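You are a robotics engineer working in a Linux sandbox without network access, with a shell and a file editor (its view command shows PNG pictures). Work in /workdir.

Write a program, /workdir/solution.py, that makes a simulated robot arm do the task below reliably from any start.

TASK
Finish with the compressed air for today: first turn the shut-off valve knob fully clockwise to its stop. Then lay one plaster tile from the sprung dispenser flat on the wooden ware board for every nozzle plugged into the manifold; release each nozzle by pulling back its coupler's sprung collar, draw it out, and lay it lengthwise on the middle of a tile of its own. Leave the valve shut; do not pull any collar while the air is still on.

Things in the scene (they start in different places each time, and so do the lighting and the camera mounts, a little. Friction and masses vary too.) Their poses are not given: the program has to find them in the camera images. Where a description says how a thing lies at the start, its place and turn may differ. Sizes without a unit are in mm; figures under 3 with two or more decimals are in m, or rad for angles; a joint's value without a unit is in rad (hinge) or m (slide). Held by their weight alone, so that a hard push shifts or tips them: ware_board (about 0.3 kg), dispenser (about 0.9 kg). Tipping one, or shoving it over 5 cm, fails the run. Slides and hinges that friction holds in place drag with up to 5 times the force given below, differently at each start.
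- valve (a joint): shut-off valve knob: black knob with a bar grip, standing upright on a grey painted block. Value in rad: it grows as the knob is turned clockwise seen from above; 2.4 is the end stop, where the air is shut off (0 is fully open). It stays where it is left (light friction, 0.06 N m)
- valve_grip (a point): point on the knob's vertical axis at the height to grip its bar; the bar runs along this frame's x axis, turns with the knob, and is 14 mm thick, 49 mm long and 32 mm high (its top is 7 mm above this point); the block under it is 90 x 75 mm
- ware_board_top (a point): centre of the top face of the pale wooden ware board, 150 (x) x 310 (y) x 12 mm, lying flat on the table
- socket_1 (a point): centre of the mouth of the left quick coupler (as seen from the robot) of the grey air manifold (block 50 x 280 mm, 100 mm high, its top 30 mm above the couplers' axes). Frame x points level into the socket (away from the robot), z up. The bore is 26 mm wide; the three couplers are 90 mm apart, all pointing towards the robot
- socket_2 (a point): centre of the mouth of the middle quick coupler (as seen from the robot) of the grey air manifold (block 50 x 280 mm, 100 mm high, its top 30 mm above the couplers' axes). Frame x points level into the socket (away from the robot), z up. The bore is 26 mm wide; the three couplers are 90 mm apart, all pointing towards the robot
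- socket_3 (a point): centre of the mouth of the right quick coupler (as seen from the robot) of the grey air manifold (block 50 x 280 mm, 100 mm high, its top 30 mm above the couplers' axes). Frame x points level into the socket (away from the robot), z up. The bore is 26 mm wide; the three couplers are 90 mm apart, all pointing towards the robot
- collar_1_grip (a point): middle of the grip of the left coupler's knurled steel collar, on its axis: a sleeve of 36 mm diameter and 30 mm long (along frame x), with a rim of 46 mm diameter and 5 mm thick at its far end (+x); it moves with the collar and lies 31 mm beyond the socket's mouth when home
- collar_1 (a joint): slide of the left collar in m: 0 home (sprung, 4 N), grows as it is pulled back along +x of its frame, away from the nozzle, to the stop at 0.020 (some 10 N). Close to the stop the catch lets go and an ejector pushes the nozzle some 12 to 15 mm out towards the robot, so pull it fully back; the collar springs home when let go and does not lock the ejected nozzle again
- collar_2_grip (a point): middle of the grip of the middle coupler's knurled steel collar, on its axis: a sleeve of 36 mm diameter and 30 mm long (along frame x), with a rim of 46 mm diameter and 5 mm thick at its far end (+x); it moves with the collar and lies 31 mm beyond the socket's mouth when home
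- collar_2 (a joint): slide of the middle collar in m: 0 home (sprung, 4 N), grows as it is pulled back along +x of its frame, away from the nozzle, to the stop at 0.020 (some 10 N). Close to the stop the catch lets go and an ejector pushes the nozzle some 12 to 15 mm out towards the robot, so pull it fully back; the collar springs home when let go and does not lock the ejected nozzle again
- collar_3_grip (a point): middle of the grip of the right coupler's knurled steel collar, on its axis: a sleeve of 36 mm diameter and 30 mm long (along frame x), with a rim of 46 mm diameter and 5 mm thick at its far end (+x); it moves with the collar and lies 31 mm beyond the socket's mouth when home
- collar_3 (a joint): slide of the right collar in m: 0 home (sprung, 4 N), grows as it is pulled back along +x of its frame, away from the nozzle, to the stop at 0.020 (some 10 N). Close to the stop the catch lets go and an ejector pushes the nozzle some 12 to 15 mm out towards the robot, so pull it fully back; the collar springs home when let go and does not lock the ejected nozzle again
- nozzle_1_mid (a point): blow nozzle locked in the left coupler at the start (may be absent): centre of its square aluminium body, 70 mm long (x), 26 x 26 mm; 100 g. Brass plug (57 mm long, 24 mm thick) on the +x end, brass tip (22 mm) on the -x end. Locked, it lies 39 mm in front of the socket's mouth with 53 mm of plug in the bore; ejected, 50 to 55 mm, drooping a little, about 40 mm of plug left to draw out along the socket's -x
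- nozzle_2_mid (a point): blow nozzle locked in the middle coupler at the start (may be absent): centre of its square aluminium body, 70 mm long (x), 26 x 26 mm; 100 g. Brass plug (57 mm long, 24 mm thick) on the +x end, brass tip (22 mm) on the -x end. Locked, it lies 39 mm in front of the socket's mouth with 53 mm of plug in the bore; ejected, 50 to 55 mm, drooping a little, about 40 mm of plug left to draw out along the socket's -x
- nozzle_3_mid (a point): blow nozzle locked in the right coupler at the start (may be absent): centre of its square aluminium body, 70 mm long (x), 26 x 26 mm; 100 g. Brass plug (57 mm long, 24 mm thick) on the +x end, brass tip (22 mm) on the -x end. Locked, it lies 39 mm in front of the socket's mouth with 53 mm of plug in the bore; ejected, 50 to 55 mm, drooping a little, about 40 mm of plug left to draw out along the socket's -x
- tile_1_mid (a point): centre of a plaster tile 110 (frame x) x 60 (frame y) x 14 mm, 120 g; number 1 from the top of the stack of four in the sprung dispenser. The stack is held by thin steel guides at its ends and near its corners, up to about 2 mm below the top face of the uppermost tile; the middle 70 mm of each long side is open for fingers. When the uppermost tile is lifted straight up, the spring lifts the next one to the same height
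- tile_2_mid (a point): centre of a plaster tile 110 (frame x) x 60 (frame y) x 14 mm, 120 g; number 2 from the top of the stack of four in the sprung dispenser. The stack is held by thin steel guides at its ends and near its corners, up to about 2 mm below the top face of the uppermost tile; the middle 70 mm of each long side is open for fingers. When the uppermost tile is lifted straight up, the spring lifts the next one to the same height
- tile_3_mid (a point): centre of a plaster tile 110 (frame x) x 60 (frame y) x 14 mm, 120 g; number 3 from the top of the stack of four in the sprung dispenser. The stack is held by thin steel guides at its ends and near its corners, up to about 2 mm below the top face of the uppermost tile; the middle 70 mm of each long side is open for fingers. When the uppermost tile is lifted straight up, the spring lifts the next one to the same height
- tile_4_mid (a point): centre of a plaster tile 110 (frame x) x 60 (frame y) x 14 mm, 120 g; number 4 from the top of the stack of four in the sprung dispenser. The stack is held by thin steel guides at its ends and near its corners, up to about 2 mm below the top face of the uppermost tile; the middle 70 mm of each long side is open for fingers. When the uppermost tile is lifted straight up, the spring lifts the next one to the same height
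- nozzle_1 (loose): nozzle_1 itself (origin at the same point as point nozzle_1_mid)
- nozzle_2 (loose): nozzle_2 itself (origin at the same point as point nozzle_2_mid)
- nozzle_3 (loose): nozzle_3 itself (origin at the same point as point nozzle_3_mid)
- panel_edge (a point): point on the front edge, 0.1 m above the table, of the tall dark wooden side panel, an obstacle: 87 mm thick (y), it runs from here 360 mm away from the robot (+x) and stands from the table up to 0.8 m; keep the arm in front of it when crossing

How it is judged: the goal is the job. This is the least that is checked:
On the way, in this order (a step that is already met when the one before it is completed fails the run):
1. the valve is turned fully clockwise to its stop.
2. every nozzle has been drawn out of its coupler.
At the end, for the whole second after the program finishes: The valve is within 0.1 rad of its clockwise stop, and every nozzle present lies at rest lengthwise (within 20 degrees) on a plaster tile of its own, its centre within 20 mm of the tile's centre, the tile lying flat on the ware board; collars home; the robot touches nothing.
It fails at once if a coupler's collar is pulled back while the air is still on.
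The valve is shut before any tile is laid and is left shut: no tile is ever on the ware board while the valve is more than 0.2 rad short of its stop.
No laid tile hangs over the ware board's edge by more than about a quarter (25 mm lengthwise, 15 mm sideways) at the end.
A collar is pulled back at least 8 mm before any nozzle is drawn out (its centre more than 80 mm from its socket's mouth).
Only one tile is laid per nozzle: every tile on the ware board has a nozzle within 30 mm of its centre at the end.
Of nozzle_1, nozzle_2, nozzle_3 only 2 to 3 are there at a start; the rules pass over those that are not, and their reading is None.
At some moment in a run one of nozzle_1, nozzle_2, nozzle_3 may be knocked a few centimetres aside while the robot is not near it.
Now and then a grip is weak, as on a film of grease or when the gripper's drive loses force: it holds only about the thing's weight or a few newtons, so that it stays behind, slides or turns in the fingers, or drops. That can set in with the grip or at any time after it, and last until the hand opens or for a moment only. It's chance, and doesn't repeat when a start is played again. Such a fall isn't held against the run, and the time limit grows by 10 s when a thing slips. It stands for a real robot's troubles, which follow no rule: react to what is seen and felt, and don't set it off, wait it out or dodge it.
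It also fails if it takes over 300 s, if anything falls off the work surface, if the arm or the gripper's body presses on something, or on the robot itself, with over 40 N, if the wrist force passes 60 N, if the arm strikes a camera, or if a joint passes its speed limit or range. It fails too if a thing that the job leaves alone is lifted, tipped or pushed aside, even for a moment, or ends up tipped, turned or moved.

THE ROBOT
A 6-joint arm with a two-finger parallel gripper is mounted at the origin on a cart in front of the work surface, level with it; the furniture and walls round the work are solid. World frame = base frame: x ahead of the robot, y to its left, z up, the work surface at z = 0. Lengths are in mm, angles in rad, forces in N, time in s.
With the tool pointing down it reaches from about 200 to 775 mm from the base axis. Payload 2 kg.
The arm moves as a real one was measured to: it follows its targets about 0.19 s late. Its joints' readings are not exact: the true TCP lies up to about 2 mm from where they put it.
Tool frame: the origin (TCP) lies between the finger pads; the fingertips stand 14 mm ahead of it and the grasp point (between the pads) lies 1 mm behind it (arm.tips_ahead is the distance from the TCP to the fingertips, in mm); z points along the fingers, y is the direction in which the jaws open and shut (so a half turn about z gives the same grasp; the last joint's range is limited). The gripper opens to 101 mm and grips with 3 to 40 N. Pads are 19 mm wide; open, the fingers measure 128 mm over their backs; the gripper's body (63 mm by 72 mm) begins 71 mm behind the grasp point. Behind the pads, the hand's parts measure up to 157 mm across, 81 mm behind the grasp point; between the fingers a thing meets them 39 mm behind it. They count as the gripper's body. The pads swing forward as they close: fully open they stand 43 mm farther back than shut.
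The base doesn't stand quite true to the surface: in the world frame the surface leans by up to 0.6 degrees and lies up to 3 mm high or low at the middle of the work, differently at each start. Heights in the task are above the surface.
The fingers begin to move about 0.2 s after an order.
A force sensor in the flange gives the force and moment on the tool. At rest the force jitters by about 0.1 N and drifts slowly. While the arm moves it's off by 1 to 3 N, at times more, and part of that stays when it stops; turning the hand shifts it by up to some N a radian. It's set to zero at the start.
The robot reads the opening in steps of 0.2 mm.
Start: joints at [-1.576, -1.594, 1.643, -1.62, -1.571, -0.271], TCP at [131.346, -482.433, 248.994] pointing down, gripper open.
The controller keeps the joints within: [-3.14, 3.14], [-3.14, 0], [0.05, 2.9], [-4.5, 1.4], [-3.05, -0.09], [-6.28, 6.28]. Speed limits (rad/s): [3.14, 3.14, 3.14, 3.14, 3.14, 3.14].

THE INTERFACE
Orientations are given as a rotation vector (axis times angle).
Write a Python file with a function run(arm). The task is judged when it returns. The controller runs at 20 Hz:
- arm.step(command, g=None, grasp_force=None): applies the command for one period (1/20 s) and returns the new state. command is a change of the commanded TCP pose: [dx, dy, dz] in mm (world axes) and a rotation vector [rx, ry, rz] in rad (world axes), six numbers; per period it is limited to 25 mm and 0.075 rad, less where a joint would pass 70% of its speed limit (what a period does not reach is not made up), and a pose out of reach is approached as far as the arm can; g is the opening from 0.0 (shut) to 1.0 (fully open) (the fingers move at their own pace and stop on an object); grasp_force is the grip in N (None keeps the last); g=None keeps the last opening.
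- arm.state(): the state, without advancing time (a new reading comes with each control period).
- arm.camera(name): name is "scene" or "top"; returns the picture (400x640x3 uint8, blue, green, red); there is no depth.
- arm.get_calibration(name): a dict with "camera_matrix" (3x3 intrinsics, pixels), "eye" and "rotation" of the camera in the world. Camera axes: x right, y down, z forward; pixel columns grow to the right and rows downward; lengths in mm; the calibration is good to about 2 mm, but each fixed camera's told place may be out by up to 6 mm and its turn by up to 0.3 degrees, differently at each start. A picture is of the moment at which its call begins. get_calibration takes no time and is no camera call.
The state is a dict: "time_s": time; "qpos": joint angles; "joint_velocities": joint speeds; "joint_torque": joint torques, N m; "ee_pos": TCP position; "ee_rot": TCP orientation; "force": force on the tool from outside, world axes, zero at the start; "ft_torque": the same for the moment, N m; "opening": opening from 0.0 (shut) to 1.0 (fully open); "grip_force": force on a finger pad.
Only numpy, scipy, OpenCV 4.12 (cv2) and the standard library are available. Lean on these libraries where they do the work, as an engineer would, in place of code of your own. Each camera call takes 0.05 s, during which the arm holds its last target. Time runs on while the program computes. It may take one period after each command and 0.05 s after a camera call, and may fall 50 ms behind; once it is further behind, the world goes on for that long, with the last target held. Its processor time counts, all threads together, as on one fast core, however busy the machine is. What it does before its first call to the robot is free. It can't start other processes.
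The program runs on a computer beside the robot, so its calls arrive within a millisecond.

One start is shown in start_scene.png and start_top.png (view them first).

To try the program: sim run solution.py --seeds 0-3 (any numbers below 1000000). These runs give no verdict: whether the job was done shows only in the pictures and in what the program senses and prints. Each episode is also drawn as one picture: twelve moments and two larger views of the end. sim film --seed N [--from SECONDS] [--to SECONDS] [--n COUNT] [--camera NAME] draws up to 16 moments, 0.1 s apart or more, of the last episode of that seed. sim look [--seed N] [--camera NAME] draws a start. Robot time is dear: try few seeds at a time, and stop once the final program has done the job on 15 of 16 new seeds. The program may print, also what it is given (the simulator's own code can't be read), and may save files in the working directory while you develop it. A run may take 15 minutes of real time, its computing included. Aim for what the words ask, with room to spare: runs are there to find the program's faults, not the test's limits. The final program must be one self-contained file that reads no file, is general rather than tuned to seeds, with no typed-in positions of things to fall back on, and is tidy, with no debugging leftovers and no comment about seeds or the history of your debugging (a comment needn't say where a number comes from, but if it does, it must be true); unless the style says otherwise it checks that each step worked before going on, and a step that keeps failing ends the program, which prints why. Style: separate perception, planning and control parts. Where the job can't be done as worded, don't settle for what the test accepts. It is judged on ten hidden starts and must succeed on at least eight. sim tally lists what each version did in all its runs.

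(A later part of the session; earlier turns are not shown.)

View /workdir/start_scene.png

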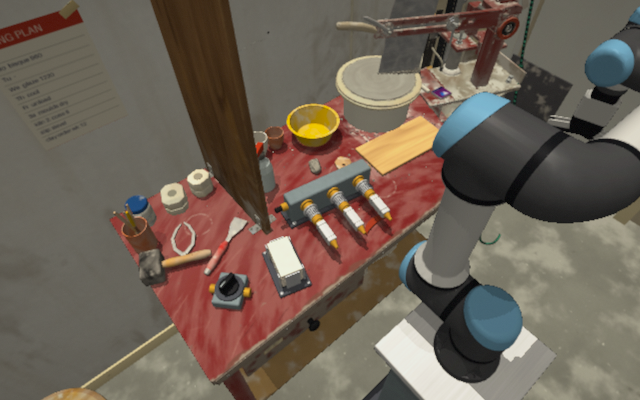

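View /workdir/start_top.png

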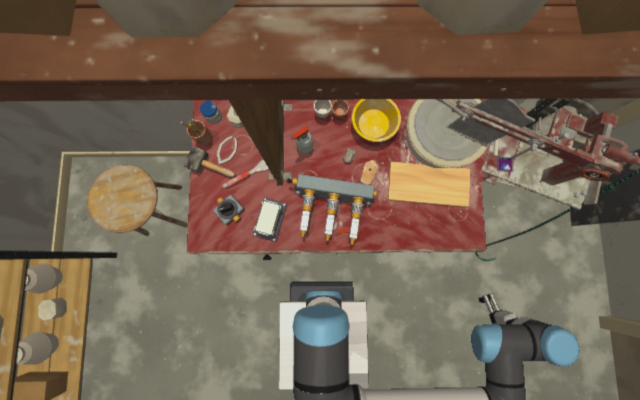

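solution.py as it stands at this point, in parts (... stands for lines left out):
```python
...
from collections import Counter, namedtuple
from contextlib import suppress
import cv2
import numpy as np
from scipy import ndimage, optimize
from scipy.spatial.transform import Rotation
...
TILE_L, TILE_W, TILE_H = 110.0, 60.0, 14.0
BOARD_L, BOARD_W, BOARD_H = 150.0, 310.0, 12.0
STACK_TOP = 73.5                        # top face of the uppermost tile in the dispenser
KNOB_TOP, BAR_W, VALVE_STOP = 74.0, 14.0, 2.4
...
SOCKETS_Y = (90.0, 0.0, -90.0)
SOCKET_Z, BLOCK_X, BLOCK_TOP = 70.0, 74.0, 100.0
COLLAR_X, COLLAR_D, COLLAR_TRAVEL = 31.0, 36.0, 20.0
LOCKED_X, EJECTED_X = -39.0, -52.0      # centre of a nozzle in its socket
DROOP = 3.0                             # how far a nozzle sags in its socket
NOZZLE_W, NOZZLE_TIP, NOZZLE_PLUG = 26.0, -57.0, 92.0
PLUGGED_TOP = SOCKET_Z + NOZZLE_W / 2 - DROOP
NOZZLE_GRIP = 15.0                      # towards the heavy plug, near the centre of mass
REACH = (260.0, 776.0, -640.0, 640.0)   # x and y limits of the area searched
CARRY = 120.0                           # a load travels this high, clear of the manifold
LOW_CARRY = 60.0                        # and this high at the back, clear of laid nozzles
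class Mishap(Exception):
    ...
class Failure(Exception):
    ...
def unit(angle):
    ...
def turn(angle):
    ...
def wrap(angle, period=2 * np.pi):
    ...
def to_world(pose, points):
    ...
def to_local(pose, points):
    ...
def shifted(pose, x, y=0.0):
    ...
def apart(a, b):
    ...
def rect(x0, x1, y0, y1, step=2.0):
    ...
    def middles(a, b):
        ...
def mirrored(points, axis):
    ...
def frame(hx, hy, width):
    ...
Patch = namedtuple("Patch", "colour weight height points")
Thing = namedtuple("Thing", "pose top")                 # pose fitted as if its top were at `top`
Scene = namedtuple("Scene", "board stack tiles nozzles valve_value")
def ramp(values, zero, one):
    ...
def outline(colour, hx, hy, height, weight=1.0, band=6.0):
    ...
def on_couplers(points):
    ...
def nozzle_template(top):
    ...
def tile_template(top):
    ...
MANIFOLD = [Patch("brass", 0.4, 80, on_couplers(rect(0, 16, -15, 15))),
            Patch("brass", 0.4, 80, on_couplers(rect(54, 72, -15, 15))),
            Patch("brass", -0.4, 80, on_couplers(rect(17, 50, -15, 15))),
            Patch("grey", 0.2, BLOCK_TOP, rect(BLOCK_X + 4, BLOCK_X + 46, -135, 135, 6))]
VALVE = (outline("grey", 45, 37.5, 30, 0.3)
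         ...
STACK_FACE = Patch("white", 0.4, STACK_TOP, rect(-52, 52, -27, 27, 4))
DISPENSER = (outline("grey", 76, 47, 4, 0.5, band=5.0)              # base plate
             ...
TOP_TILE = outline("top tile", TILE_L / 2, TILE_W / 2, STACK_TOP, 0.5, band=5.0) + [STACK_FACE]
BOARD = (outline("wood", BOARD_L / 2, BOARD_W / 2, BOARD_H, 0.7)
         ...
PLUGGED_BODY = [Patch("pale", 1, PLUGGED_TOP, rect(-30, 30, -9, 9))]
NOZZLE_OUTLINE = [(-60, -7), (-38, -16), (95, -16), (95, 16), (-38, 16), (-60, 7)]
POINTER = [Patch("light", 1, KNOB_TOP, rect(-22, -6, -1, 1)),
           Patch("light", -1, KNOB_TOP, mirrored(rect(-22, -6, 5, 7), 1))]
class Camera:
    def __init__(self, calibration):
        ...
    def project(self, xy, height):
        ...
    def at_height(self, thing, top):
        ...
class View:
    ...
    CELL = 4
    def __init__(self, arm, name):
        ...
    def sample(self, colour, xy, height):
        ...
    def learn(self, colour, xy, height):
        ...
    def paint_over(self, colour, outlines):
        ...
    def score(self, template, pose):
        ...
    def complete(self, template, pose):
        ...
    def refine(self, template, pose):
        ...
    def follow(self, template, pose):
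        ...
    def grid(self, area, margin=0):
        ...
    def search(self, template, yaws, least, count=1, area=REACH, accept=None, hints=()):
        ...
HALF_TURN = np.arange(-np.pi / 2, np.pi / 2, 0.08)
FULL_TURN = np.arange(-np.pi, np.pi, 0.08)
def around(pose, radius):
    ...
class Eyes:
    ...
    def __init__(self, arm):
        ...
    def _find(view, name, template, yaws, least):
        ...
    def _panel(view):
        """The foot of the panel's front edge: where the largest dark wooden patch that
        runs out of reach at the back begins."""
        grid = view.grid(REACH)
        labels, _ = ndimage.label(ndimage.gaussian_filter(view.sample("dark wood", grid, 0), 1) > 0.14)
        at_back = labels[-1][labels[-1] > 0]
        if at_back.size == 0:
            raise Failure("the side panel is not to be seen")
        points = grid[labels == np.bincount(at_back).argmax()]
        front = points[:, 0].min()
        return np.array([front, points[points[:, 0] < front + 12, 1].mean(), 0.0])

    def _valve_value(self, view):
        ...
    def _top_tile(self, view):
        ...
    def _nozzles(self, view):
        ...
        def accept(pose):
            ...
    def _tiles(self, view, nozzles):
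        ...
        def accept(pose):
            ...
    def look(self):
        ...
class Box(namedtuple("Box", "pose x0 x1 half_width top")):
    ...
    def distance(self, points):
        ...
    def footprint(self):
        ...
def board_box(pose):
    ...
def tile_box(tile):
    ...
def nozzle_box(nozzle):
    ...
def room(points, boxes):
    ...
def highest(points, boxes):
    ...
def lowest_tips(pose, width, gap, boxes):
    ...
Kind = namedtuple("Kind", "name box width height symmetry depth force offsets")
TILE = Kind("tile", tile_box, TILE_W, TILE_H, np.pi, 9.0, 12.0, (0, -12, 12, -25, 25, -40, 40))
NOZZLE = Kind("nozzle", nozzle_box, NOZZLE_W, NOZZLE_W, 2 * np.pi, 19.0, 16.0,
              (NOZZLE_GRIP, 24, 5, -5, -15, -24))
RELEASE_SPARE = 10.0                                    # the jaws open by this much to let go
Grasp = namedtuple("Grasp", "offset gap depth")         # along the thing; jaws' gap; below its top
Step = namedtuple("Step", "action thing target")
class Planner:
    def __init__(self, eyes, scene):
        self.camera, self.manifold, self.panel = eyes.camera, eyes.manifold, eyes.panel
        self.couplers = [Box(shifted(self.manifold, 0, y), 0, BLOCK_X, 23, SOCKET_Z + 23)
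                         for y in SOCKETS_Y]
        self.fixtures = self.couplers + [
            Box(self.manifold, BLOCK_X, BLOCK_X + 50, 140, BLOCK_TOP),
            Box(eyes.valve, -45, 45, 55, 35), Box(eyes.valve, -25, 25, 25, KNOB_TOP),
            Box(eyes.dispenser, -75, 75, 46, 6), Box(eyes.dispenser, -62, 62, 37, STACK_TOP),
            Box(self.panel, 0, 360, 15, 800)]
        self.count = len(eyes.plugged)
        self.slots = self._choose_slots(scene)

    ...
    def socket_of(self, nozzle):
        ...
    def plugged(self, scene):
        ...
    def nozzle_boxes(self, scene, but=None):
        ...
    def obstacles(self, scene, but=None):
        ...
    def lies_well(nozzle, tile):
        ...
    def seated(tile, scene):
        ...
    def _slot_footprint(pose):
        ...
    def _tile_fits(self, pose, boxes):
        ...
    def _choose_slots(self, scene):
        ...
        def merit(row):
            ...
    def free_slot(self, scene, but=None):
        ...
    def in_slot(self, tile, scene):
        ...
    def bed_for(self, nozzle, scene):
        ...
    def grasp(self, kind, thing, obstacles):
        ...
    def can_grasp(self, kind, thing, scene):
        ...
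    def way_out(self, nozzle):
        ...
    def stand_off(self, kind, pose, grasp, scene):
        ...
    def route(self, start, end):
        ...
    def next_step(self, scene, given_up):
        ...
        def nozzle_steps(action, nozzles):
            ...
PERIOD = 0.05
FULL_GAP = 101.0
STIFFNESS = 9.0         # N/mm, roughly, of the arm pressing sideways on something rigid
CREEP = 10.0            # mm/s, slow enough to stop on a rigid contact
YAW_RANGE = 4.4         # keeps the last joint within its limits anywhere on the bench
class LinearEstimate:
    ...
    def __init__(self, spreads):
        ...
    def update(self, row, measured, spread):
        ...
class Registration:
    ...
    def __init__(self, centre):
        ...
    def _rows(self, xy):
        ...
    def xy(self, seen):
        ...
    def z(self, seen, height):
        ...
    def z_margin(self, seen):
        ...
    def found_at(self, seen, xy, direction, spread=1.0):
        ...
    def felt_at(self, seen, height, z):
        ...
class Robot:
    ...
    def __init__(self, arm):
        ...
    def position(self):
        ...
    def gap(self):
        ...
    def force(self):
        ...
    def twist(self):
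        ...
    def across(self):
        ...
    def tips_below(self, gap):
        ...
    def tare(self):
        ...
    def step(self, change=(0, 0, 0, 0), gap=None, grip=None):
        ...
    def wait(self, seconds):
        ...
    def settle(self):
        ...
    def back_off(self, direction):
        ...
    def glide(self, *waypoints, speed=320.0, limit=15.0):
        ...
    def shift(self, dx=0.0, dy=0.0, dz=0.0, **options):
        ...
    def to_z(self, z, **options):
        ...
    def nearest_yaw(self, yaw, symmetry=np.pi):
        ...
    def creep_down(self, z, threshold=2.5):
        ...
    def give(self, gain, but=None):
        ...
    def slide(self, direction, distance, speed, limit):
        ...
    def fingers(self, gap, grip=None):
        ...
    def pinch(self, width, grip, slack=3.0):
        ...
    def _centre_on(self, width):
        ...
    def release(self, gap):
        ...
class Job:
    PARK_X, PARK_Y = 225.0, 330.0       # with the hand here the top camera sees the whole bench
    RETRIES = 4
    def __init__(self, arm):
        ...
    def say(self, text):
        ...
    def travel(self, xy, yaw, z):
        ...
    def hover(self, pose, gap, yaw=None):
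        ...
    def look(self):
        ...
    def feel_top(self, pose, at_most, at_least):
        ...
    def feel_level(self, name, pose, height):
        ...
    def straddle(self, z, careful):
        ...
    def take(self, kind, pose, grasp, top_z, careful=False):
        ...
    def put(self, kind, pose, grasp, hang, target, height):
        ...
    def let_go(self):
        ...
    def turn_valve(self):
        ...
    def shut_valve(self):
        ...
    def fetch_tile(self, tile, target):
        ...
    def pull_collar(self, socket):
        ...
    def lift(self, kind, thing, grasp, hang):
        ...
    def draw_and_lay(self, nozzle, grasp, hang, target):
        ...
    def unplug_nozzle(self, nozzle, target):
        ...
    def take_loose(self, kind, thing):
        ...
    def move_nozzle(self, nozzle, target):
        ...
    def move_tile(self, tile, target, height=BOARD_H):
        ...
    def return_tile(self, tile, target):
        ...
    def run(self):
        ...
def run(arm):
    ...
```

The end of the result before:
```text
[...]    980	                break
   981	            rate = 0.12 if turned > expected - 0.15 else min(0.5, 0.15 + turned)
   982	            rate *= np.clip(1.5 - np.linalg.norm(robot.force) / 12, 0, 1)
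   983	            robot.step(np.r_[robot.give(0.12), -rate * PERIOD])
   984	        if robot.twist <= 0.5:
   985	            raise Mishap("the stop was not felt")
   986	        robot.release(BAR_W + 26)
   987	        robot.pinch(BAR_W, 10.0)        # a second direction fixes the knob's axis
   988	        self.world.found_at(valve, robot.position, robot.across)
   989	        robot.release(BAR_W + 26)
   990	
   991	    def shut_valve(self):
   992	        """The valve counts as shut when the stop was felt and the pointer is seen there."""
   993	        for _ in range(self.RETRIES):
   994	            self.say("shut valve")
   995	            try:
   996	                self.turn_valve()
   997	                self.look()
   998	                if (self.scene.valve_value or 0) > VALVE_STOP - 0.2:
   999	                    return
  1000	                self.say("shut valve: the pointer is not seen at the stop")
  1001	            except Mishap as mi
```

```bash
cd /workdir && cat -n solution.py | sed -n '1000,$p'; cat dev/off3.py; cat dev/wrap.py; cat dev/show.py
```

```text
  1000	                self.say("shut valve: the pointer is not seen at the stop")
  1001	            except Mishap as mishap:
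  1002	                self.say(f"shut valve: {mishap}")
  1003	                self.let_go()
  1004	                self.look()
  1005	        raise Failure("the valve could not be shut")
  1006	
  1007	    # ---- tiles and nozzles -----------------------------------------------------------
  1008	    def fetch_tile(self, tile, target):
  1009	        robot = self.robot
  1010	        grasp = Grasp(0, TILE_W + 16, TILE.depth)
  1011	        if self.stack_z is None:
  1012	            top_z = self.stack_z = self.feel_level("tile stack", tile.pose, STACK_TOP)
  1013	        elif self.stack_upset:
  1014	            felt = self.feel_top(tile.pose, STACK_TOP + TILE_H + 8, STACK_TOP + 4)
  1015	            top_z = max(self.stack_z, felt or self.stack_z)
  1016	        else:
  1017	            top_z = self.stack_z
  1018	            self.hover(tile.pose, grasp.gap)
  1019	        hang = self.take(TILE, tile.pose, grasp, top_z, careful=self.stack_upset)
  1020	        if not self.stack_upset:
  1021	            self.world.found_at(tile.pose, robot.position, robot.across, spread=1.5)
  1022	        try:
  1023	            robot.shift(dz=20, speed=30, limit=8)
  1024	            self.world.felt_at(target, BOARD_H, self.put(TILE, tile.pose, grasp, hang, target, BOARD_H))
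  1025	        except Mishap:
  1026	            self.stack_upset = self.tile_dropped = True
  1027	            raise
  1028	
  1029	    def pull_collar(self, socket):
  1030	        """Pull the collar to its stop, and let it go home."""
  1031	        robot = self.robot
  1032	        collar = shifted(self.eyes.manifold, COLLAR_X, SOCKETS_Y[socket])
  1033	        axis = unit(collar[2])
  1034	        self.hover(collar, COLLAR_D + 16)
  1035	        self.straddle(self.world.z(collar, SOCKET_Z - 9) + robot.tips_below(COLLAR_D), self.tile_dropped)
  1036	        robot.pinch(COLLAR_D, 30.0)
  1037	        self.world.found_at(collar, robot.position, robot.across)
  1038	        home = robot.position
  1039	        stopped = robot.slide(axis, COLLAR_TRAVEL - 3, 20, 25) and not robot.slide(axis, 16, 4, 20)
  1040	        robot.wait(0.4)
  1041	        robot.shift(*(-min((robot.position - home)[:2] @ axis, COLLAR_TRAVEL) * axis), speed=40)
  1042	        robot.release(COLLAR_D + 12)
  1043	        if not stopped:
  1044	            raise Mishap("the collar was not felt to reach its stop")
  1045	
  1046	    def lift(self, kind, thing, grasp, hang):
  1047	        """Lift a gripped thing, and bring it forward if it lay at the back."""
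  1048	        robot = self.robot
  1049	        robot.shift(dz=12, speed=20, limit=6)
  1050	        low = self.world.z(thing.pose, LOW_CARRY) + hang
  1051	        if robot.target[2] < low and (distance := self.planner.stand_off(kind, thing.pose, grasp, self.scene)):
  1052	            robot.to_z(low, speed=90, limit=6)
  1053	            robot.shift(dx=-distance, speed=90, limit=6)
  1054	
  1055	    def draw_and_lay(self, nozzle, grasp, hang, target):
  1056	        """With the nozzle gripped: draw it clear of the couplers and lay it on its tile."""
  1057	        if not self.robot.slide(-unit(self.eyes.manifold[2]), self.planner.way_out(nozzle), 20, 15):
  1058	            raise Mishap("the nozzle does not come out")
  1059	        self.lift(NOZZLE, nozzle, grasp, hang)
  1060	        self.put(NOZZLE, nozzle.pose, grasp, hang, target, BOARD_H + TILE_H)
  1061	
  1062	    def unplug_nozzle(self, nozzle, target):
  1063	        manifold = self.eyes.manifold
  1064	        socket, x = self.planner.socket_of(nozzle)
  1065	        if x < EJECTED_X - 8:           # partly drawn, or lying under the socket: feel which
  1066	            self.move_nozzle(nozzle, target)
  1067	            return
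  1068	        if not self.manifold_felt:
  1069	            self.feel_level("manifold", shifted(manifold, BLOCK_X + 14), BLOCK_TOP)
  1070	            self.manifold_felt = True
  1071	        grasp = Grasp(NOZZLE_GRIP, NOZZLE_W + 22, NOZZLE.depth)
  1072	        locked = x > LOCKED_X - 8
  1073	        pose = shifted(manifold, EJECTED_X if locked else x, SOCKETS_Y[socket])
  1074	        if locked:
  1075	            self.pull_collar(socket)
  1076	        else:
  1077	            self.hover(shifted(pose, grasp.offset), grasp.gap)
  1078	        hang = self.take(NOZZLE, pose, grasp, self.world.z(pose, PLUGGED_TOP), careful=self.tile_dropped)
  1079	        self.draw_and_lay(Thing(pose, PLUGGED_TOP), grasp, hang, target)
  1080	
  1081	    def take_loose(self, kind, thing):
  1082	        """Pick up a thing that has fallen or been knocked, feeling first how high it lies."""
  1083	        obstacles = self.planner.obstacles(self.scene, but=thing)
  1084	        under = highest(kind.box(thing).footprint(), obstacles)
  1085	        top_z = self.feel_top(shifted(thing.pose, kind.offsets[0]),
  1086	                              min(under + kind.height + 12, CARRY), kind.height)
  1087	        if top_z is None:
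  1088	            raise Mishap(f"the {kind.name} was not felt where it was seen")
  1089	        thing = self.eyes.camera.at_height(thing, top_z - self.world.z(thing.pose, 0))
  1090	        grasp = (self.planner.grasp(kind, thing, obstacles)
  1091	                 or Grasp(kind.offsets[0], kind.width + 10, kind.depth / 2))
  1092	        return thing, grasp, self.take(kind, thing.pose, grasp, top_z, careful=True)
  1093	
  1094	    def move_nozzle(self, nozzle, target):
  1095	        self.draw_and_lay(*self.take_loose(NOZZLE, nozzle), target)
  1096	
  1097	    def move_tile(self, tile, target, height=BOARD_H):
  1098	        tile, grasp, hang = self.take_loose(TILE, tile)
  1099	        self.lift(TILE, tile, grasp, hang)
  1100	        self.put(TILE, tile.pose, grasp, hang, target, height)
  1101	
  1102	    def return_tile(self, tile, target):
  1103	        self.move_tile(tile, target, STACK_TOP)
  1104	
  1105	    # ---- the whole job ---------------------------------------------------------------
  1106	    def run(self):
  1107	        """Shut the valve, then look and act in turn until the picture shows the job done."""
  1108	        self.shut_valve()
  1109	        actions = {"fetch tile": self.fetch_tile, "move tile": self.move_tile,
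  1110	                   "return tile": self.return_tile, "unplug nozzle": self.unplug_nozzle,
  1111	                   "move nozzle": self.move_nozzle}
  1112	        tries = Counter()
  1113	        while True:
  1114	            action = "plan"
  1115	            given_up = ["move tile"] if tries["move tile"] >= 3 else []     # then the spare is used
  1116	            try:
  1117	                step = self.planner.next_step(self.scene, given_up)
  1118	                if step is None:        # a second look makes sure that all is at rest
  1119	                    self.look()
  1120	                    step = self.planner.next_step(self.scene, given_up)
  1121	                if step is None:
  1122	                    return
  1123	                action = step.action
  1124	                if tries[action] >= self.planner.count + self.RETRIES:
  1125	                    raise Failure(f"'{action}' keeps failing")
  1126	                self.say(action)
  1127	                actions[action](step.thing, step.target)
  1128	            except Mishap as mishap:
  1129	                if action == "plan" and tries[action] >= self.RETRIES:
  1130	                    raise
  1131	                self.say(f"{action}: {mishap}")
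  1132	                self.let_go()
  1133	            tries[action] += 1
  1134	            self.look()
  1135	
  1136	
  1137	def run(arm):
  1138	    try:
  1139	        job = Job(arm)
  1140	        job.run()
  1141	    except (Failure, Mishap) as reason:
  1142	        print(f"Stopped: {reason}")
  1143	        return
  1144	    print(f"Done: the valve is shut and {job.planner.count} nozzles lie on their tiles.")
  1145	    if len(job.scene.tiles) > job.planner.count:
  1146	        print("A dropped tile still lies on the bench.")
from off import *
from multiprocessing import Pool
def f(i):
    a=fake(i); t=time.process_time(); e=S.Eyes(a); sc=e.look(); t=time.process_time()-t; v=e.first; P=S.Planner(e,sc)
    return ' '.join(map(str,(i,'%.1f'%t,np.array([v.score(T,p) for T,p in((S.MANIFOLD,e.manifold),(S.VALVE,e.valve),(S.DISPENSER,e.dispenser),(S.BOARD,e.board))]),e.panel[:2].round(),len(e.valve_from_side),'v%.2f'%sc.valve_value,'askew' if sc.stack.pose is not e.dispenser else '',len(sc.tiles),len(sc.nozzles)==P.count==len(P.plugged(sc)),np.array([v.score(S.PLUGGED_BODY,S.shifted(e.manifold,-39,y)) for y in S.SOCKETS_Y]),['%d:%.0f'%P.socket_of(n) for n in P.plugged(sc)],'%.2f'%min(v.score(S.nozzle_template(52),n.pose) for n in sc.nozzles),'bob %.2f'%np.percentile(v.sample('brass',S.to_world(e.board,S.rect(-60,60,-145,-20,4)),12),95),[s[1] for s in P.slots],'%.0f'%min(S.room(P._slot_footprint(S.shifted(sc.board,*s)),P.fixtures) for s in P.slots),P.next_step(sc,[]).action)))
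for r in Pool(4).map(f,range(64)): print(r)
import sys,pickle,time,traceback,inspect; sys.path.insert(0,'/workdir'); sys.dont_write_bytecode=True
import numpy as np, solution as S
np.set_printoptions(suppress=True,linewidth=220,precision=2)
class Proxy:
    def __init__(s,a,hook): s.a=a; s.log=[]; s.pics=[]; s.tips_ahead=a.tips_ahead; s.hook=hook; s.cal={}
    def state(s): return s.a.state()
    def get_calibration(s,n): s.cal[n]=s.a.get_calibration(n); return s.cal[n]
    def camera(s,n): im=s.a.camera(n); s.pics.append((n,s.a.state()['time_s'],im)); return im
    def step(s,c,g=None,f=None):
        fr=sys._getframe(1); rob=fr.f_locals.get('self'); names=[]
        while fr and fr.f_code.co_name!='run': names.append(fr.f_code.co_name); fr=fr.f_back
        tag='/'.join(names[:0:-1]).replace('put/put','put')
        if s.hook: c,g,f=s.hook(s,tag,rob,c,g,f)
        st=s.a.step(c,g,f); s.log.append((tag,rob.target+[c[0],c[1],c[2],c[5]],st,rob.zero_force.copy(),rob.zero_twist)); return st
def run(arm,hook=None):
    p=Proxy(arm,hook); J=[]
    oi=S.Job.__init__
    def init(self,a): J.append(self); oi(self,a)
    S.Job.__init__=init
    ol=S.Job.look
    def look(self):
        ol(self); sc=self.scene
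        loc=lambda t:np.r_[S.to_local(sc.board,t.pose[:2]),t.pose[2]-sc.board[2]]
        print('   look %.1f valve'%self.robot.state['time_s'],sc.valve_value and round(sc.valve_value,2),'stack',sc.stack and (sc.stack.pose-self.eyes.dispenser),'tiles',*[loc(t) for t in sc.tiles],'noz',*[loc(n) if not self.planner.socket_of(n) else 's%d:%.0f'%self.planner.socket_of(n) for n in sc.nozzles])
    S.Job.look=look
    try: S.run(p)
    except Exception: traceback.print_exc(file=sys.stdout)
    finally: S.Job.__init__=oi; S.Job.look=ol
    w=J[0].world; print('reg',w.plan.value*[1,1,1e3,1e3],w.level.value*[1,1e3,1e3],'slots',J[0].planner.slots)
    nm='/workdir/data/run_%d.pkl'%(time.time_ns()%10**12); print(nm); pickle.dump(dict(log=p.log,pics=p.pics,cal=p.cal),open(nm,'wb'))
import sys,pickle,numpy as np
np.set_printoptions(suppress=True,linewidth=220,precision=2)
D=pickle.load(open(sys.argv[1],'rb')); L=D['log']
if len(sys.argv)==2:
    import itertools
    for tag,g in itertools.groupby(L,lambda l:l[0]):
        g=list(g); F=np.array([l[2]['force']-l[3] for l in g]); s=g[-1][2]
        print('%6.2f %4.2f'%(g[0][2]['time_s'],len(g)*.05),tag[-48:].ljust(48),s['ee_pos'].round(1),'%.2f'%g[-1][1][3],'gap %.1f'%(s['opening']*101),'gf %.1f'%s['grip_force'],'Fmax',F[np.linalg.norm(F,axis=1).argmax()].round(1),'F',F[-1].round(1))
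else:
    a,b=float(sys.argv[2]),float(sys.argv[3]); k=int(sys.argv[4]) if len(sys.argv)>4 else 1
    for tag,c,s,f0,t0 in [l for l in L if a<=l[2]['time_s']<=b][::k]:
        print('%.2f'%s['time_s'],tag[-26:],c,s['ee_pos']-c[:3],'F',(s['force']-f0).round(1),'Mz %.2f'%(s['ft_torque'][2]-t0),'gap %.1f gf %.2f'%(s['opening']*101,s['grip_force']))
```

```bash
cd /workdir && python3 - <<'E'
s=open('solution.py').read()
old=s[s.index("        at_back = labels[-1][labels[-1] > 0]"):s.index("        front = points[:, 0].min()")]
new='''        at_back = set(labels[-1]) - {0}
        if not at_back:
            raise Failure("the side panel is not to be seen")
        points = max((grid[labels == label] for label in at_back), key=len)
'''
s=s.replace(old,new); open('solution.py','w').write(s)
E
cd dev; OMP_NUM_THREADS=1 python3 off3.py | cut -c1-200
```

View /workdir/start_scene.png

View /workdir/start_top.png

```text
0 2.1 [0.91 0.84 0.8  0.81] [588. 160.] 1 v0.52  0 True [1. 1. 1.] ['2:-41', '1:-40', '0:-41'] 0.90 bob 0.00 [-102, 0, 102] 108 fetch tile
1 2.3 [0.85 0.83 0.8  0.82] [588. 166.] 1 v0.64  0 True [1. 1. 0.] ['1:-40', '0:-41'] 0.82 bob 0.00 [-52, 50] 100 fetch tile
2 1.9 [0.89 0.86 0.79 0.8 ] [580. 172.] 1 v0.62  0 True [1. 0. 1.] ['2:-41', '0:-41'] 0.85 bob 0.00 [-52, 50] 109 fetch tile
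3 2.3 [0.87 0.85 0.79 0.78] [588. 163.] 1 v0.62  0 True [0. 1. 1.] ['2:-41', '1:-41'] 0.85 bob 0.00 [-52, 50] 102 fetch tile
4 1.6 [0.9  0.85 0.78 0.81] [588. 163.] 1 v0.14  0 True [0.09 1.   1.  ] ['2:-41', '1:-40'] 0.89 bob 0.00 [-52, 50] 78 fetch tile
5 1.8 [0.91 0.9  0.72 0.81] [592. 162.] 1 v0.50  0 True [1. 1. 1.] ['2:-40', '1:-40', '0:-40'] 0.90 bob 0.00 [-102, 0, 102] 71 fetch tile
6 1.8 [0.86 0.8  0.78 0.78] [596. 164.] 1 v0.34  0 True [1. 1. 1.] ['2:-40', '1:-41', '0:-41'] 0.84 bob 0.00 [-102, 0, 102] 71 fetch tile
7 1.6 [0.91 0.87 0.8  0.79] [584. 165.] 1 v0.74  0 True [1. 0. 1.] ['2:-40', '0:-41'] 0.87 bob 0.00 [-112, -10] 25 fetch tile
8 1.9 [0.88 0.9  0.73 0.8 ] [596. 160.] 1 v0.62  0 True [0. 1. 1.] ['2:-42', '1:-41'] 0.87 bob 0.00 [-52, 50] 126 fetch tile
9 2.0 [0.89 0.88 0.71 0.79] [584. 167.] 1 v0.70  0 True [1. 1. 1.] ['2:-41', '1:-40', '0:-41'] 0.85 bob 0.00 [-114, -28, 58] 26 fetch tile
10 1.9 [0.88 0.82 0.83 0.82] [592. 165.] 1 v0.76  0 True [1.   1.   0.01] ['1:-40', '0:-41'] 0.85 bob 0.00 [-52, 50] 130 fetch tile
11 1.7 [0.88 0.87 0.77 0.8 ] [580. 164.] 1 v0.58  0 True [1. 1. 1.] ['2:-40', '1:-40', '0:-39'] 0.84 bob 0.00 [-102, 0, 102] 70 fetch tile
12 2.1 [0.89 0.85 0.79 0.82] [588. 160.] 1 v0.80  0 True [1. 1. 1.] ['2:-41', '1:-41', '0:-41'] 0.86 bob 0.00 [-102, 0, 102] 72 fetch tile
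13 1.7 [0.84 0.84 0.77 0.79] [584. 163.] 1 v0.22  0 True [0. 1. 1.] ['2:-41', '1:-42'] 0.85 bob 0.00 [-52, 50] 79 fetch tile
14 1.5 [0.91 0.84 0.78 0.81] [588. 168.] 1 v0.20  0 True [0. 1. 1.] ['2:-41', '1:-41'] 0.89 bob 0.00 [-52, 50] 193 fetch tile
15 1.3 [0.89 0.89 0.76 0.81] [584. 162.] 1 v0.28  0 True [1.   0.04 1.  ] ['2:-41', '0:-40'] 0.88 bob 0.00 [-52, 50] 122 fetch tile
16 1.8 [0.91 0.88 0.78 0.78] [588. 168.] 1 v0.28  0 True [1. 0. 1.] ['2:-41', '0:-42'] 0.88 bob 0.00 [-52, 50] 147 fetch tile
17 1.8 [0.88 0.87 0.74 0.82] [592. 167.] 1 v0.60  0 True [1.   0.03 1.  ] ['2:-41', '0:-40'] 0.86 bob 0.00 [-52, 50] 83 fetch tile
18 1.3 [0.88 0.88 0.78 0.82] [592. 161.] 1 v0.68  0 True [1. 0. 1.] ['2:-40', '0:-41'] 0.88 bob 0.00 [-52, 50] 164 fetch tile
19 1.7 [0.88 0.87 0.71 0.84] [580. 165.] 1 v0.48  0 True [1. 1. 1.] ['2:-41', '1:-41', '0:-41'] 0.85 bob 0.00 [-102, 0, 102] 84 fetch tile
20 1.5 [0.85 0.85 0.76 0.73] [592. 156.] 1 v0.16  0 True [1. 0. 1.] ['2:-40', '0:-41'] 0.84 bob 0.00 [-52, 50] 118 fetch tile
21 2.4 [0.87 0.86 0.72 0.8 ] [592. 162.] 1 v0.30  0 True [1. 1. 1.] ['2:-41', '1:-41', '0:-41'] 0.85 bob 0.00 [-102, 0, 102] 85 fetch tile
22 2.3 [0.91 0.89 0.74 0.81] [580. 166.] 1 v0.28  0 True [1. 1. 1.] ['2:-41', '1:-40', '0:-40'] 0.89 bob 0.00 [-102, 0, 102] 131 fetch tile
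23 2.0 [0.86 0.84 0.75 0.73] [588. 160.] 1 v0.70  0 True [1. 1. 1.] ['2:-42', '1:-42', '0:-42'] 0.85 bob 0.00 [-102, 0, 102] 19 fetch tile
24 1.7 [0.82 0.87 0.79 0.82] [588. 164.] 1 v0.34  0 True [1. 1. 1.] ['2:-41', '1:-41', '0:-41'] 0.82 bob 0.00 [-102, 0, 102] 79 fetch tile
25 1.7 [0.86 0.85 0.78 0.79] [576. 159.] 1 v0.82  0 True [1.   0.05 1.  ] ['2:-41', '0:-41'] 0.86 bob 0.00 [-52, 50] 147 fetch tile
26 1.5 [0.84 0.85 0.74 0.81] [580. 173.] 1 v0.78  0 True [0. 1. 1.] ['2:-41', '1:-41'] 0.84 bob 0.00 [-52, 50] 109 fetch tile
27 1.7 [0.89 0.84 0.77 0.81] [588. 167.] 1 v0.36  0 True [1. 0. 1.] ['2:-40', '0:-41'] 0.87 bob 0.00 [-52, 50] 90 fetch tile
28 2.3 [0.87 0.83 0.82 0.81] [584. 169.] 1 v0.56  0 True [1. 1. 1.] ['2:-41', '1:-43', '0:-42'] 0.83 bob 0.00 [-102, 0, 102] 68 fetch tile
29 2.3 [0.89 0.88 0.77 0.81] [592. 157.] 1 v0.52  0 True [1.   0.13 1.  ] ['2:-41', '0:-40'] 0.88 bob 0.00 [-52, 50] 102 fetch tile
30 2.3 [0.84 0.84 0.71 0.84] [588. 164.] 1 v0.68  0 True [1.   1.   0.01] ['1:-41', '0:-40'] 0.81 bob 0.00 [-52, 50] 119 fetch tile
31 2.5 [0.86 0.82 0.79 0.77] [592. 161.] 1 v0.48  0 True [1. 1. 1.] ['2:-42', '1:-41', '0:-42'] 0.83 bob 0.00 [-90, 0, 90] 51 fetch tile
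32 1.7 [0.88 0.88 0.75 0.82] [584. 161.] 1 v0.32  0 True [1. 0. 1.] ['2:-41', '0:-42'] 0.87 bob 0.00 [-52, 50] 99 fetch tile
33 2.4 [0.9  0.85 0.8  0.81] [588. 157.] 1 v0.16  0 True [1. 1. 1.] ['2:-41', '1:-40', '0:-41'] 0.86 bob 0.00 [-102, 0, 102] 97 fetch tile
34 2.2 [0.85 0.88 0.79 0.8 ] [592. 163.] 1 v0.30  0 True [1. 1. 1.] ['2:-40', '1:-40', '0:-41'] 0.81 bob 0.00 [-102, 0, 102] 46 fetch tile
35 1.8 [0.84 0.87 0.73 0.82] [588. 153.] 1 v0.64  0 True [1. 1. 1.] ['2:-41', '1:-41', '0:-41'] 0.82 bob 0.00 [-102, 0, 102] 90 fetch tile
36 2.0 [0.85 0.85 0.78 0.8 ] [588. 165.] 1 v0.60  0 True [0. 1. 1.] ['2:-41', '1:-41'] 0.81 bob 0.00 [-52, 50] 147 fetch tile
37 1.8 [0.87 0.84 0.8  0.78] [592. 163.] 1 v0.94  0 True [0. 1. 1.] ['2:-41', '1:-41'] 0.80 bob 0.00 [-52, 50] 105 fetch tile
38 1.5 [0.87 0.88 0.76 0.72] [584. 158.] 1 v0.50  0 True [1. 1. 1.] ['2:-41', '1:-41', '0:-41'] 0.86 bob 0.00 [-116, -26, 64] 18 fetch tile
39 1.6 [0.88 0.87 0.71 0.81] [596. 158.] 1 v0.86  0 True [1. 1. 1.] ['2:-40', '1:-40', '0:-41'] 0.87 bob 0.00 [-102, 0, 102] 48 fetch tile
40 1.4 [0.89 0.87 0.75 0.81] [592. 169.] 1 v0.82  0 True [1.   1.   0.01] ['1:-41', '0:-40'] 0.84 bob 0.00 [-52, 50] 136 fetch tile
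41 1.5 [0.78 0.82 0.77 0.78] [588. 159.] 1 v0.54  0 True [1. 1. 0.] ['1:-42', '0:-42'] 0.76 bob 0.00 [-52, 50] 190 fetch tile
42 1.8 [0.82 0.81 0.77 0.74] [592. 159.] 1 v0.18  0 True [1. 1. 1.] ['2:-42', '1:-42', '0:-41'] 0.80 bob 0.00 [-108, -22, 64] 41 fetch tile
43 1.4 [0.88 0.86 0.79 0.77] [596. 164.] 1 v0.86  0 True [0. 1. 1.] ['2:-42', '1:-41'] 0.83 bob 0.00 [-52, 50] 129 fetch tile
44 2.2 [0.87 0.82 0.82 0.8 ] [592. 162.] 1 v0.84  0 True [0. 1. 1.] ['2:-40', '1:-40'] 0.84 bob 0.00 [-52, 50] 150 fetch tile
45 2.3 [0.85 0.85 0.81 0.77] [588. 169.] 1 v0.82  0 True [1. 1. 1.] ['2:-40', '1:-41', '0:-42'] 0.81 bob 0.00 [-102, 0, 102] 102 fetch tile
46 2.1 [0.87 0.89 0.79 0.78] [584. 162.] 1 v0.36  0 True [1. 1. 1.] ['2:-41', '1:-40', '0:-41'] 0.85 bob 0.00 [-102, 0, 102] 74 fetch tile
47 2.1 [0.87 0.85 0.79 0.77] [588. 163.] 1 v0.88  0 True [1. 1. 1.] ['2:-42', '1:-42', '0:-41'] 0.86 bob 0.00 [-102, 0, 102] 96 fetch tile
48 2.4 [0.86 0.87 0.78 0.77] [584. 161.] 1 v0.60  0 True [1. 1. 1.] ['2:-41', '1:-40', '0:-41'] 0.83 bob 0.00 [-104, -2, 100] 17 fetch tile
49 2.1 [0.85 0.88 0.8  0.82] [588. 168.] 1 v0.82  0 True [0. 1. 1.] ['2:-41', '1:-41'] 0.86 bob 0.00 [-52, 50] 144 fetch tile
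50 1.8 [0.85 0.83 0.79 0.82] [588. 165.] 1 v0.40  0 True [1.   0.31 1.  ] ['2:-41', '0:-40'] 0.82 bob 0.00 [-52, 50] 130 fetch tile
51 1.7 [0.9  0.88 0.81 0.8 ] [580. 162.] 1 v0.50  0 True [1.   1.   0.02] ['1:-40', '0:-42'] 0.88 bob 0.00 [-52, 50] 132 fetch tile
52 1.6 [0.86 0.84 0.82 0.8 ] [588. 158.] 1 v0.44  0 True [1. 1. 1.] ['2:-40', '1:-40', '0:-40'] 0.84 bob 0.00 [-102, 0, 102] 80 fetch tile
53 1.7 [0.9  0.88 0.73 0.78] [592. 170.] 1 v0.74  0 True [1. 0. 1.] ['2:-42', '0:-40'] 0.87 bob 0.00 [-76, 26] 43 fetch tile
54 2.4 [0.82 0.86 0.72 0.81] [584. 156.] 1 v0.92  0 True [1.   0.14 1.  ] ['2:-41', '0:-41'] 0.78 bob 0.00 [-52, 50] 122 fetch tile
55 2.3 [0.91 0.86 0.8  0.82] [592. 163.] 1 v0.72  0 True [0. 1. 1.] ['2:-40', '1:-42'] 0.89 bob 0.00 [-52, 50] 135 fetch tile
56 1.7 [0.9  0.88 0.79 0.77] [592. 163.] 1 v0.36  0 True [1. 1. 1.] ['2:-40', '1:-40', '0:-41'] 0.88 bob 0.00 [-102, 0, 102] 121 fetch tile
57 1.8 [0.89 0.9  0.79 0.82] [580. 159.] 1 v0.36  0 True [1. 1. 1.] ['2:-40', '1:-41', '0:-41'] 0.87 bob 0.00 [-102, 0, 102] 86 fetch tile
58 1.8 [0.8  0.85 0.69 0.82] [584. 160.] 1 v0.82  0 True [1. 1. 0.] ['1:-40', '0:-40'] 0.82 bob 0.00 [-52, 50] 154 fetch tile
59 1.8 [0.86 0.85 0.8  0.79] [584. 163.] 1 v0.32  0 True [1. 1. 1.] ['2:-41', '1:-41', '0:-40'] 0.82 bob 0.00 [-102, 0, 102] 83 fetch tile
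60 2.0 [0.83 0.81 0.77 0.8 ] [592. 161.] 1 v0.34  0 True [1.   1.   0.01] ['1:-40', '0:-40'] 0.79 bob 0.00 [-52, 50] 155 fetch tile
61 2.1 [0.83 0.86 0.76 0.83] [588. 161.] 1 v0.76  0 True [1. 1. 1.] ['2:-41', '1:-40', '0:-41'] 0.83 bob 0.00 [-102, 0, 102] 80 fetch tile
62 2.2 [0.9  0.89 0.7  0.82] [588. 161.] 1 v0.50  0 True [1. 1. 1.] ['2:-41', '1:-41', '0:-41'] 0.88 bob 0.00 [-102, 0, 102] 84 fetch tile
63 2.5 [0.87 0.87 0.79 0.77] [592. 159.] 1 v0.22  0 True [1. 1. 1.] ['2:-42', '1:-41', '0:-41'] 0.83 bob 0.00 [-102, 0, 102] 74 fetch tile
```

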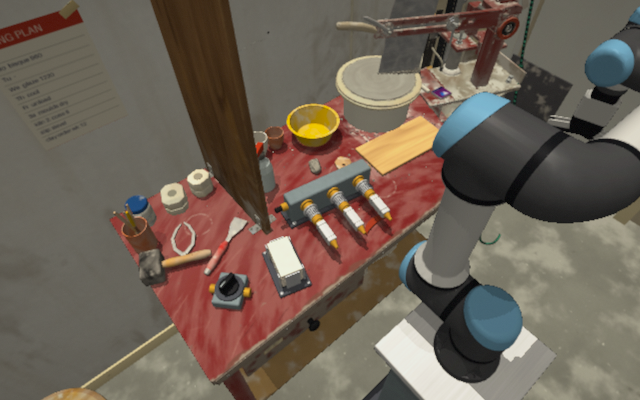

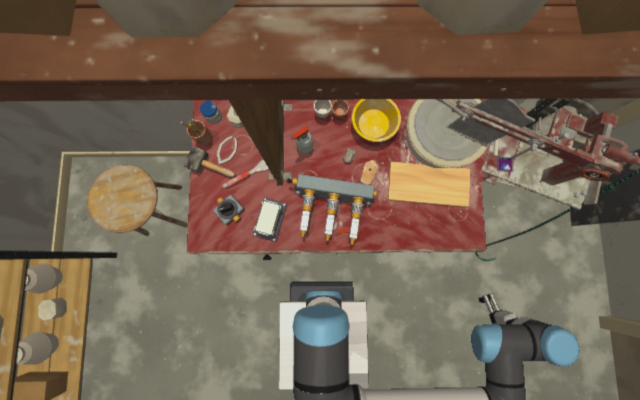

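```bash
cd /workdir && sed -i 's/Box(self.panel, 0, 360, 15, 800)/Box(self.panel, 0, 360, 44, 800)/' solution.py && sim run dev/wrap.py --seeds 20,38 2>&1 | cut -c1-260
```

```text
seed 20: ran (144.27 s, 7.77 s of it while the program computed)
  peaks (forces smoothed over 0.04 s; joint_speed as a share of its limit): {'wrist_N': 23.25, 'joint_speed': 0.4}
  printed:
      0.0 s  shut valve
       look 18.4 valve 2.4 stack [0. 0. 0.] tiles noz s2:-40 s0:-41
     18.4 s  fetch tile
       look 38.4 valve 2.4 stack [0. 0. 0.] tiles [ -6.06 -55.45  -0.  ] noz s2:-40 s0:-41
     38.4 s  fetch tile
       look 56.0 valve 2.4 stack [0. 0. 0.] tiles [-6.39 47.79 -0.01] [ -6.05 -55.47  -0.  ] noz s2:-40 s0:-41
     56.0 s  unplug nozzle
       look 86.3 valve 2.38 stack [0. 0. 0.] tiles [-6.39 47.72 -0.01] noz s0:-41 [ -5.33 -62.91  -0.02]
     86.3 s  move nozzle
       look 110.6 valve 2.4 stack [0. 0. 0.] tiles [ -6.05 -55.51  -0.  ] [-7.76 47.19 -0.01] noz s0:-41 [-4.22 41.52 -0.07]
    110.6 s  unplug nozzle
       look 137.4 valve 2.38 stack [0. 0. 0.] tiles [-7.76 47.27 -0.  ] noz [-4.01 43.03 -0.08] [ -5.31 -61.87  -0.02]
    137.4 s  plan: a nozzle has no free tile, and none can be laid
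       look 138.5 valve 2.38 stack [0. 0. 0.] tiles noz [-4.11 42.93 -0.09] [ -5.55 -62.1   -0.02]
    138.5 s  plan: a nozzle has no free tile, and none can be laid
       look 139.6 valve 2.38 stack [0. 0. 0.] tiles noz [-3.98 42.72 -0.09] [ -5.47 -61.9   -0.02]
    139.6 s  plan: a nozzle has no free tile, and none can be laid
       look 140.8 valve 2.38 stack [0. 0. 0.] tiles noz [-4.02 42.61 -0.09] [ -5.41 -61.89  -0.02]
    140.8 s  plan: a nozzle has no free tile, and none can be laid
       look 142.1 valve 2.38 stack [0. 0. 0.] tiles noz [-4.21 42.15 -0.06] [ -5.42 -62.16  -0.02]
    Stopped: a nozzle has no free tile, and none can be laid
    reg [ 1.46  5.52 -0.6  -0.12] [ 2.5   0.08 -7.05] slots [(-8, -52), (-8, 50)]
    /workdir/data/run_740734318517.pkl
seed 38: ran (154.07 s, 6.42 s of it while the program computed)
  peaks (forces smoothed over 0.04 s; joint_speed as a share of its limit): {'wrist_N': 28.65, 'joint_speed': 0.38}
  printed:
      0.0 s  shut valve
       look 17.7 valve 2.4 stack [0. 0. 0.] tiles noz s2:-41 s1:-41 s0:-41
     17.7 s  fetch tile
       look 36.6 valve 2.4 stack [0. 0. 0.] tiles [  -6.8  -113.95   -0.02] noz s2:-41 s1:-41 s0:-41
     36.6 s  fetch tile
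       look 52.9 valve 2.4 stack [0. 0. 0.] tiles [  -6.84 -113.96   -0.02] [ -6.87 -24.93  -0.  ] noz s2:-41 s1:-41 s0:-41
     52.9 s  unplug nozzle
       look 83.2 valve 2.4 stack [0. 0. 0.] tiles [ -6.98 -24.91  -0.  ] [  -7.06 -113.98   -0.02] noz s1:-41 [  -2.01 -115.28    3.12] s0:-41
     83.2 s  fetch tile
       look 99.8 valve 2.4 stack [0. 0. 0.] tiles [-7.37 64.54 -0.  ] [ -6.67 -25.53   0.01] [  -6.99 -114.01   -0.02] noz s1:-41 [  -1.95 -116.18    3.1 ] s0:-41
     99.8 s  unplug nozzle
       look 125.0 valve 2.4 stack [0. 0. 0.] tiles [-7.43 64.53 -0.  ] [  -7.02 -113.98   -0.02] [ -6.86 -25.59   0.01] noz [  -1.99 -116.22    3.1 ] s0:-41 [ -2.46 -26.08  -3.13]
    125.0 s  unplug nozzle
       look 151.1 valve 2.4 stack [0. 0. 0.] tiles [-7.65 64.55 -0.  ] [  -6.99 -113.99   -0.02] [ -6.91 -25.61   0.01] noz [-4.49 63.98 -3.16] [  -1.97 -116.22    3.1 ] [ -2.47 -25.35  -3.11]
       look 152.0 valve 2.4 stack [0. 0. 0.] tiles [-7.7  64.54 -0.  ] [  -6.99 -114.01   -0.02] [ -6.89 -25.63   0.01] noz [-4.55 64.01 -3.16] [  -1.95 -116.16    3.1 ] [ -2.52 -24.92  -3.12]
    Done: the valve is shut and 3 nozzles lie on their tiles.
    reg [-3.69 -5.28  0.96 -0.58] [ 1.38  2.79 -7.53] slots [(-8, -116), (-8, -26), (-8, 64)]
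    /workdir/data/run_761144094676.pkl
seed 20 drawn, picture: /workdir/pics/film_80_20.png
seed 38 drawn, picture: /workdir/pics/film_80_38.png
2 run
```

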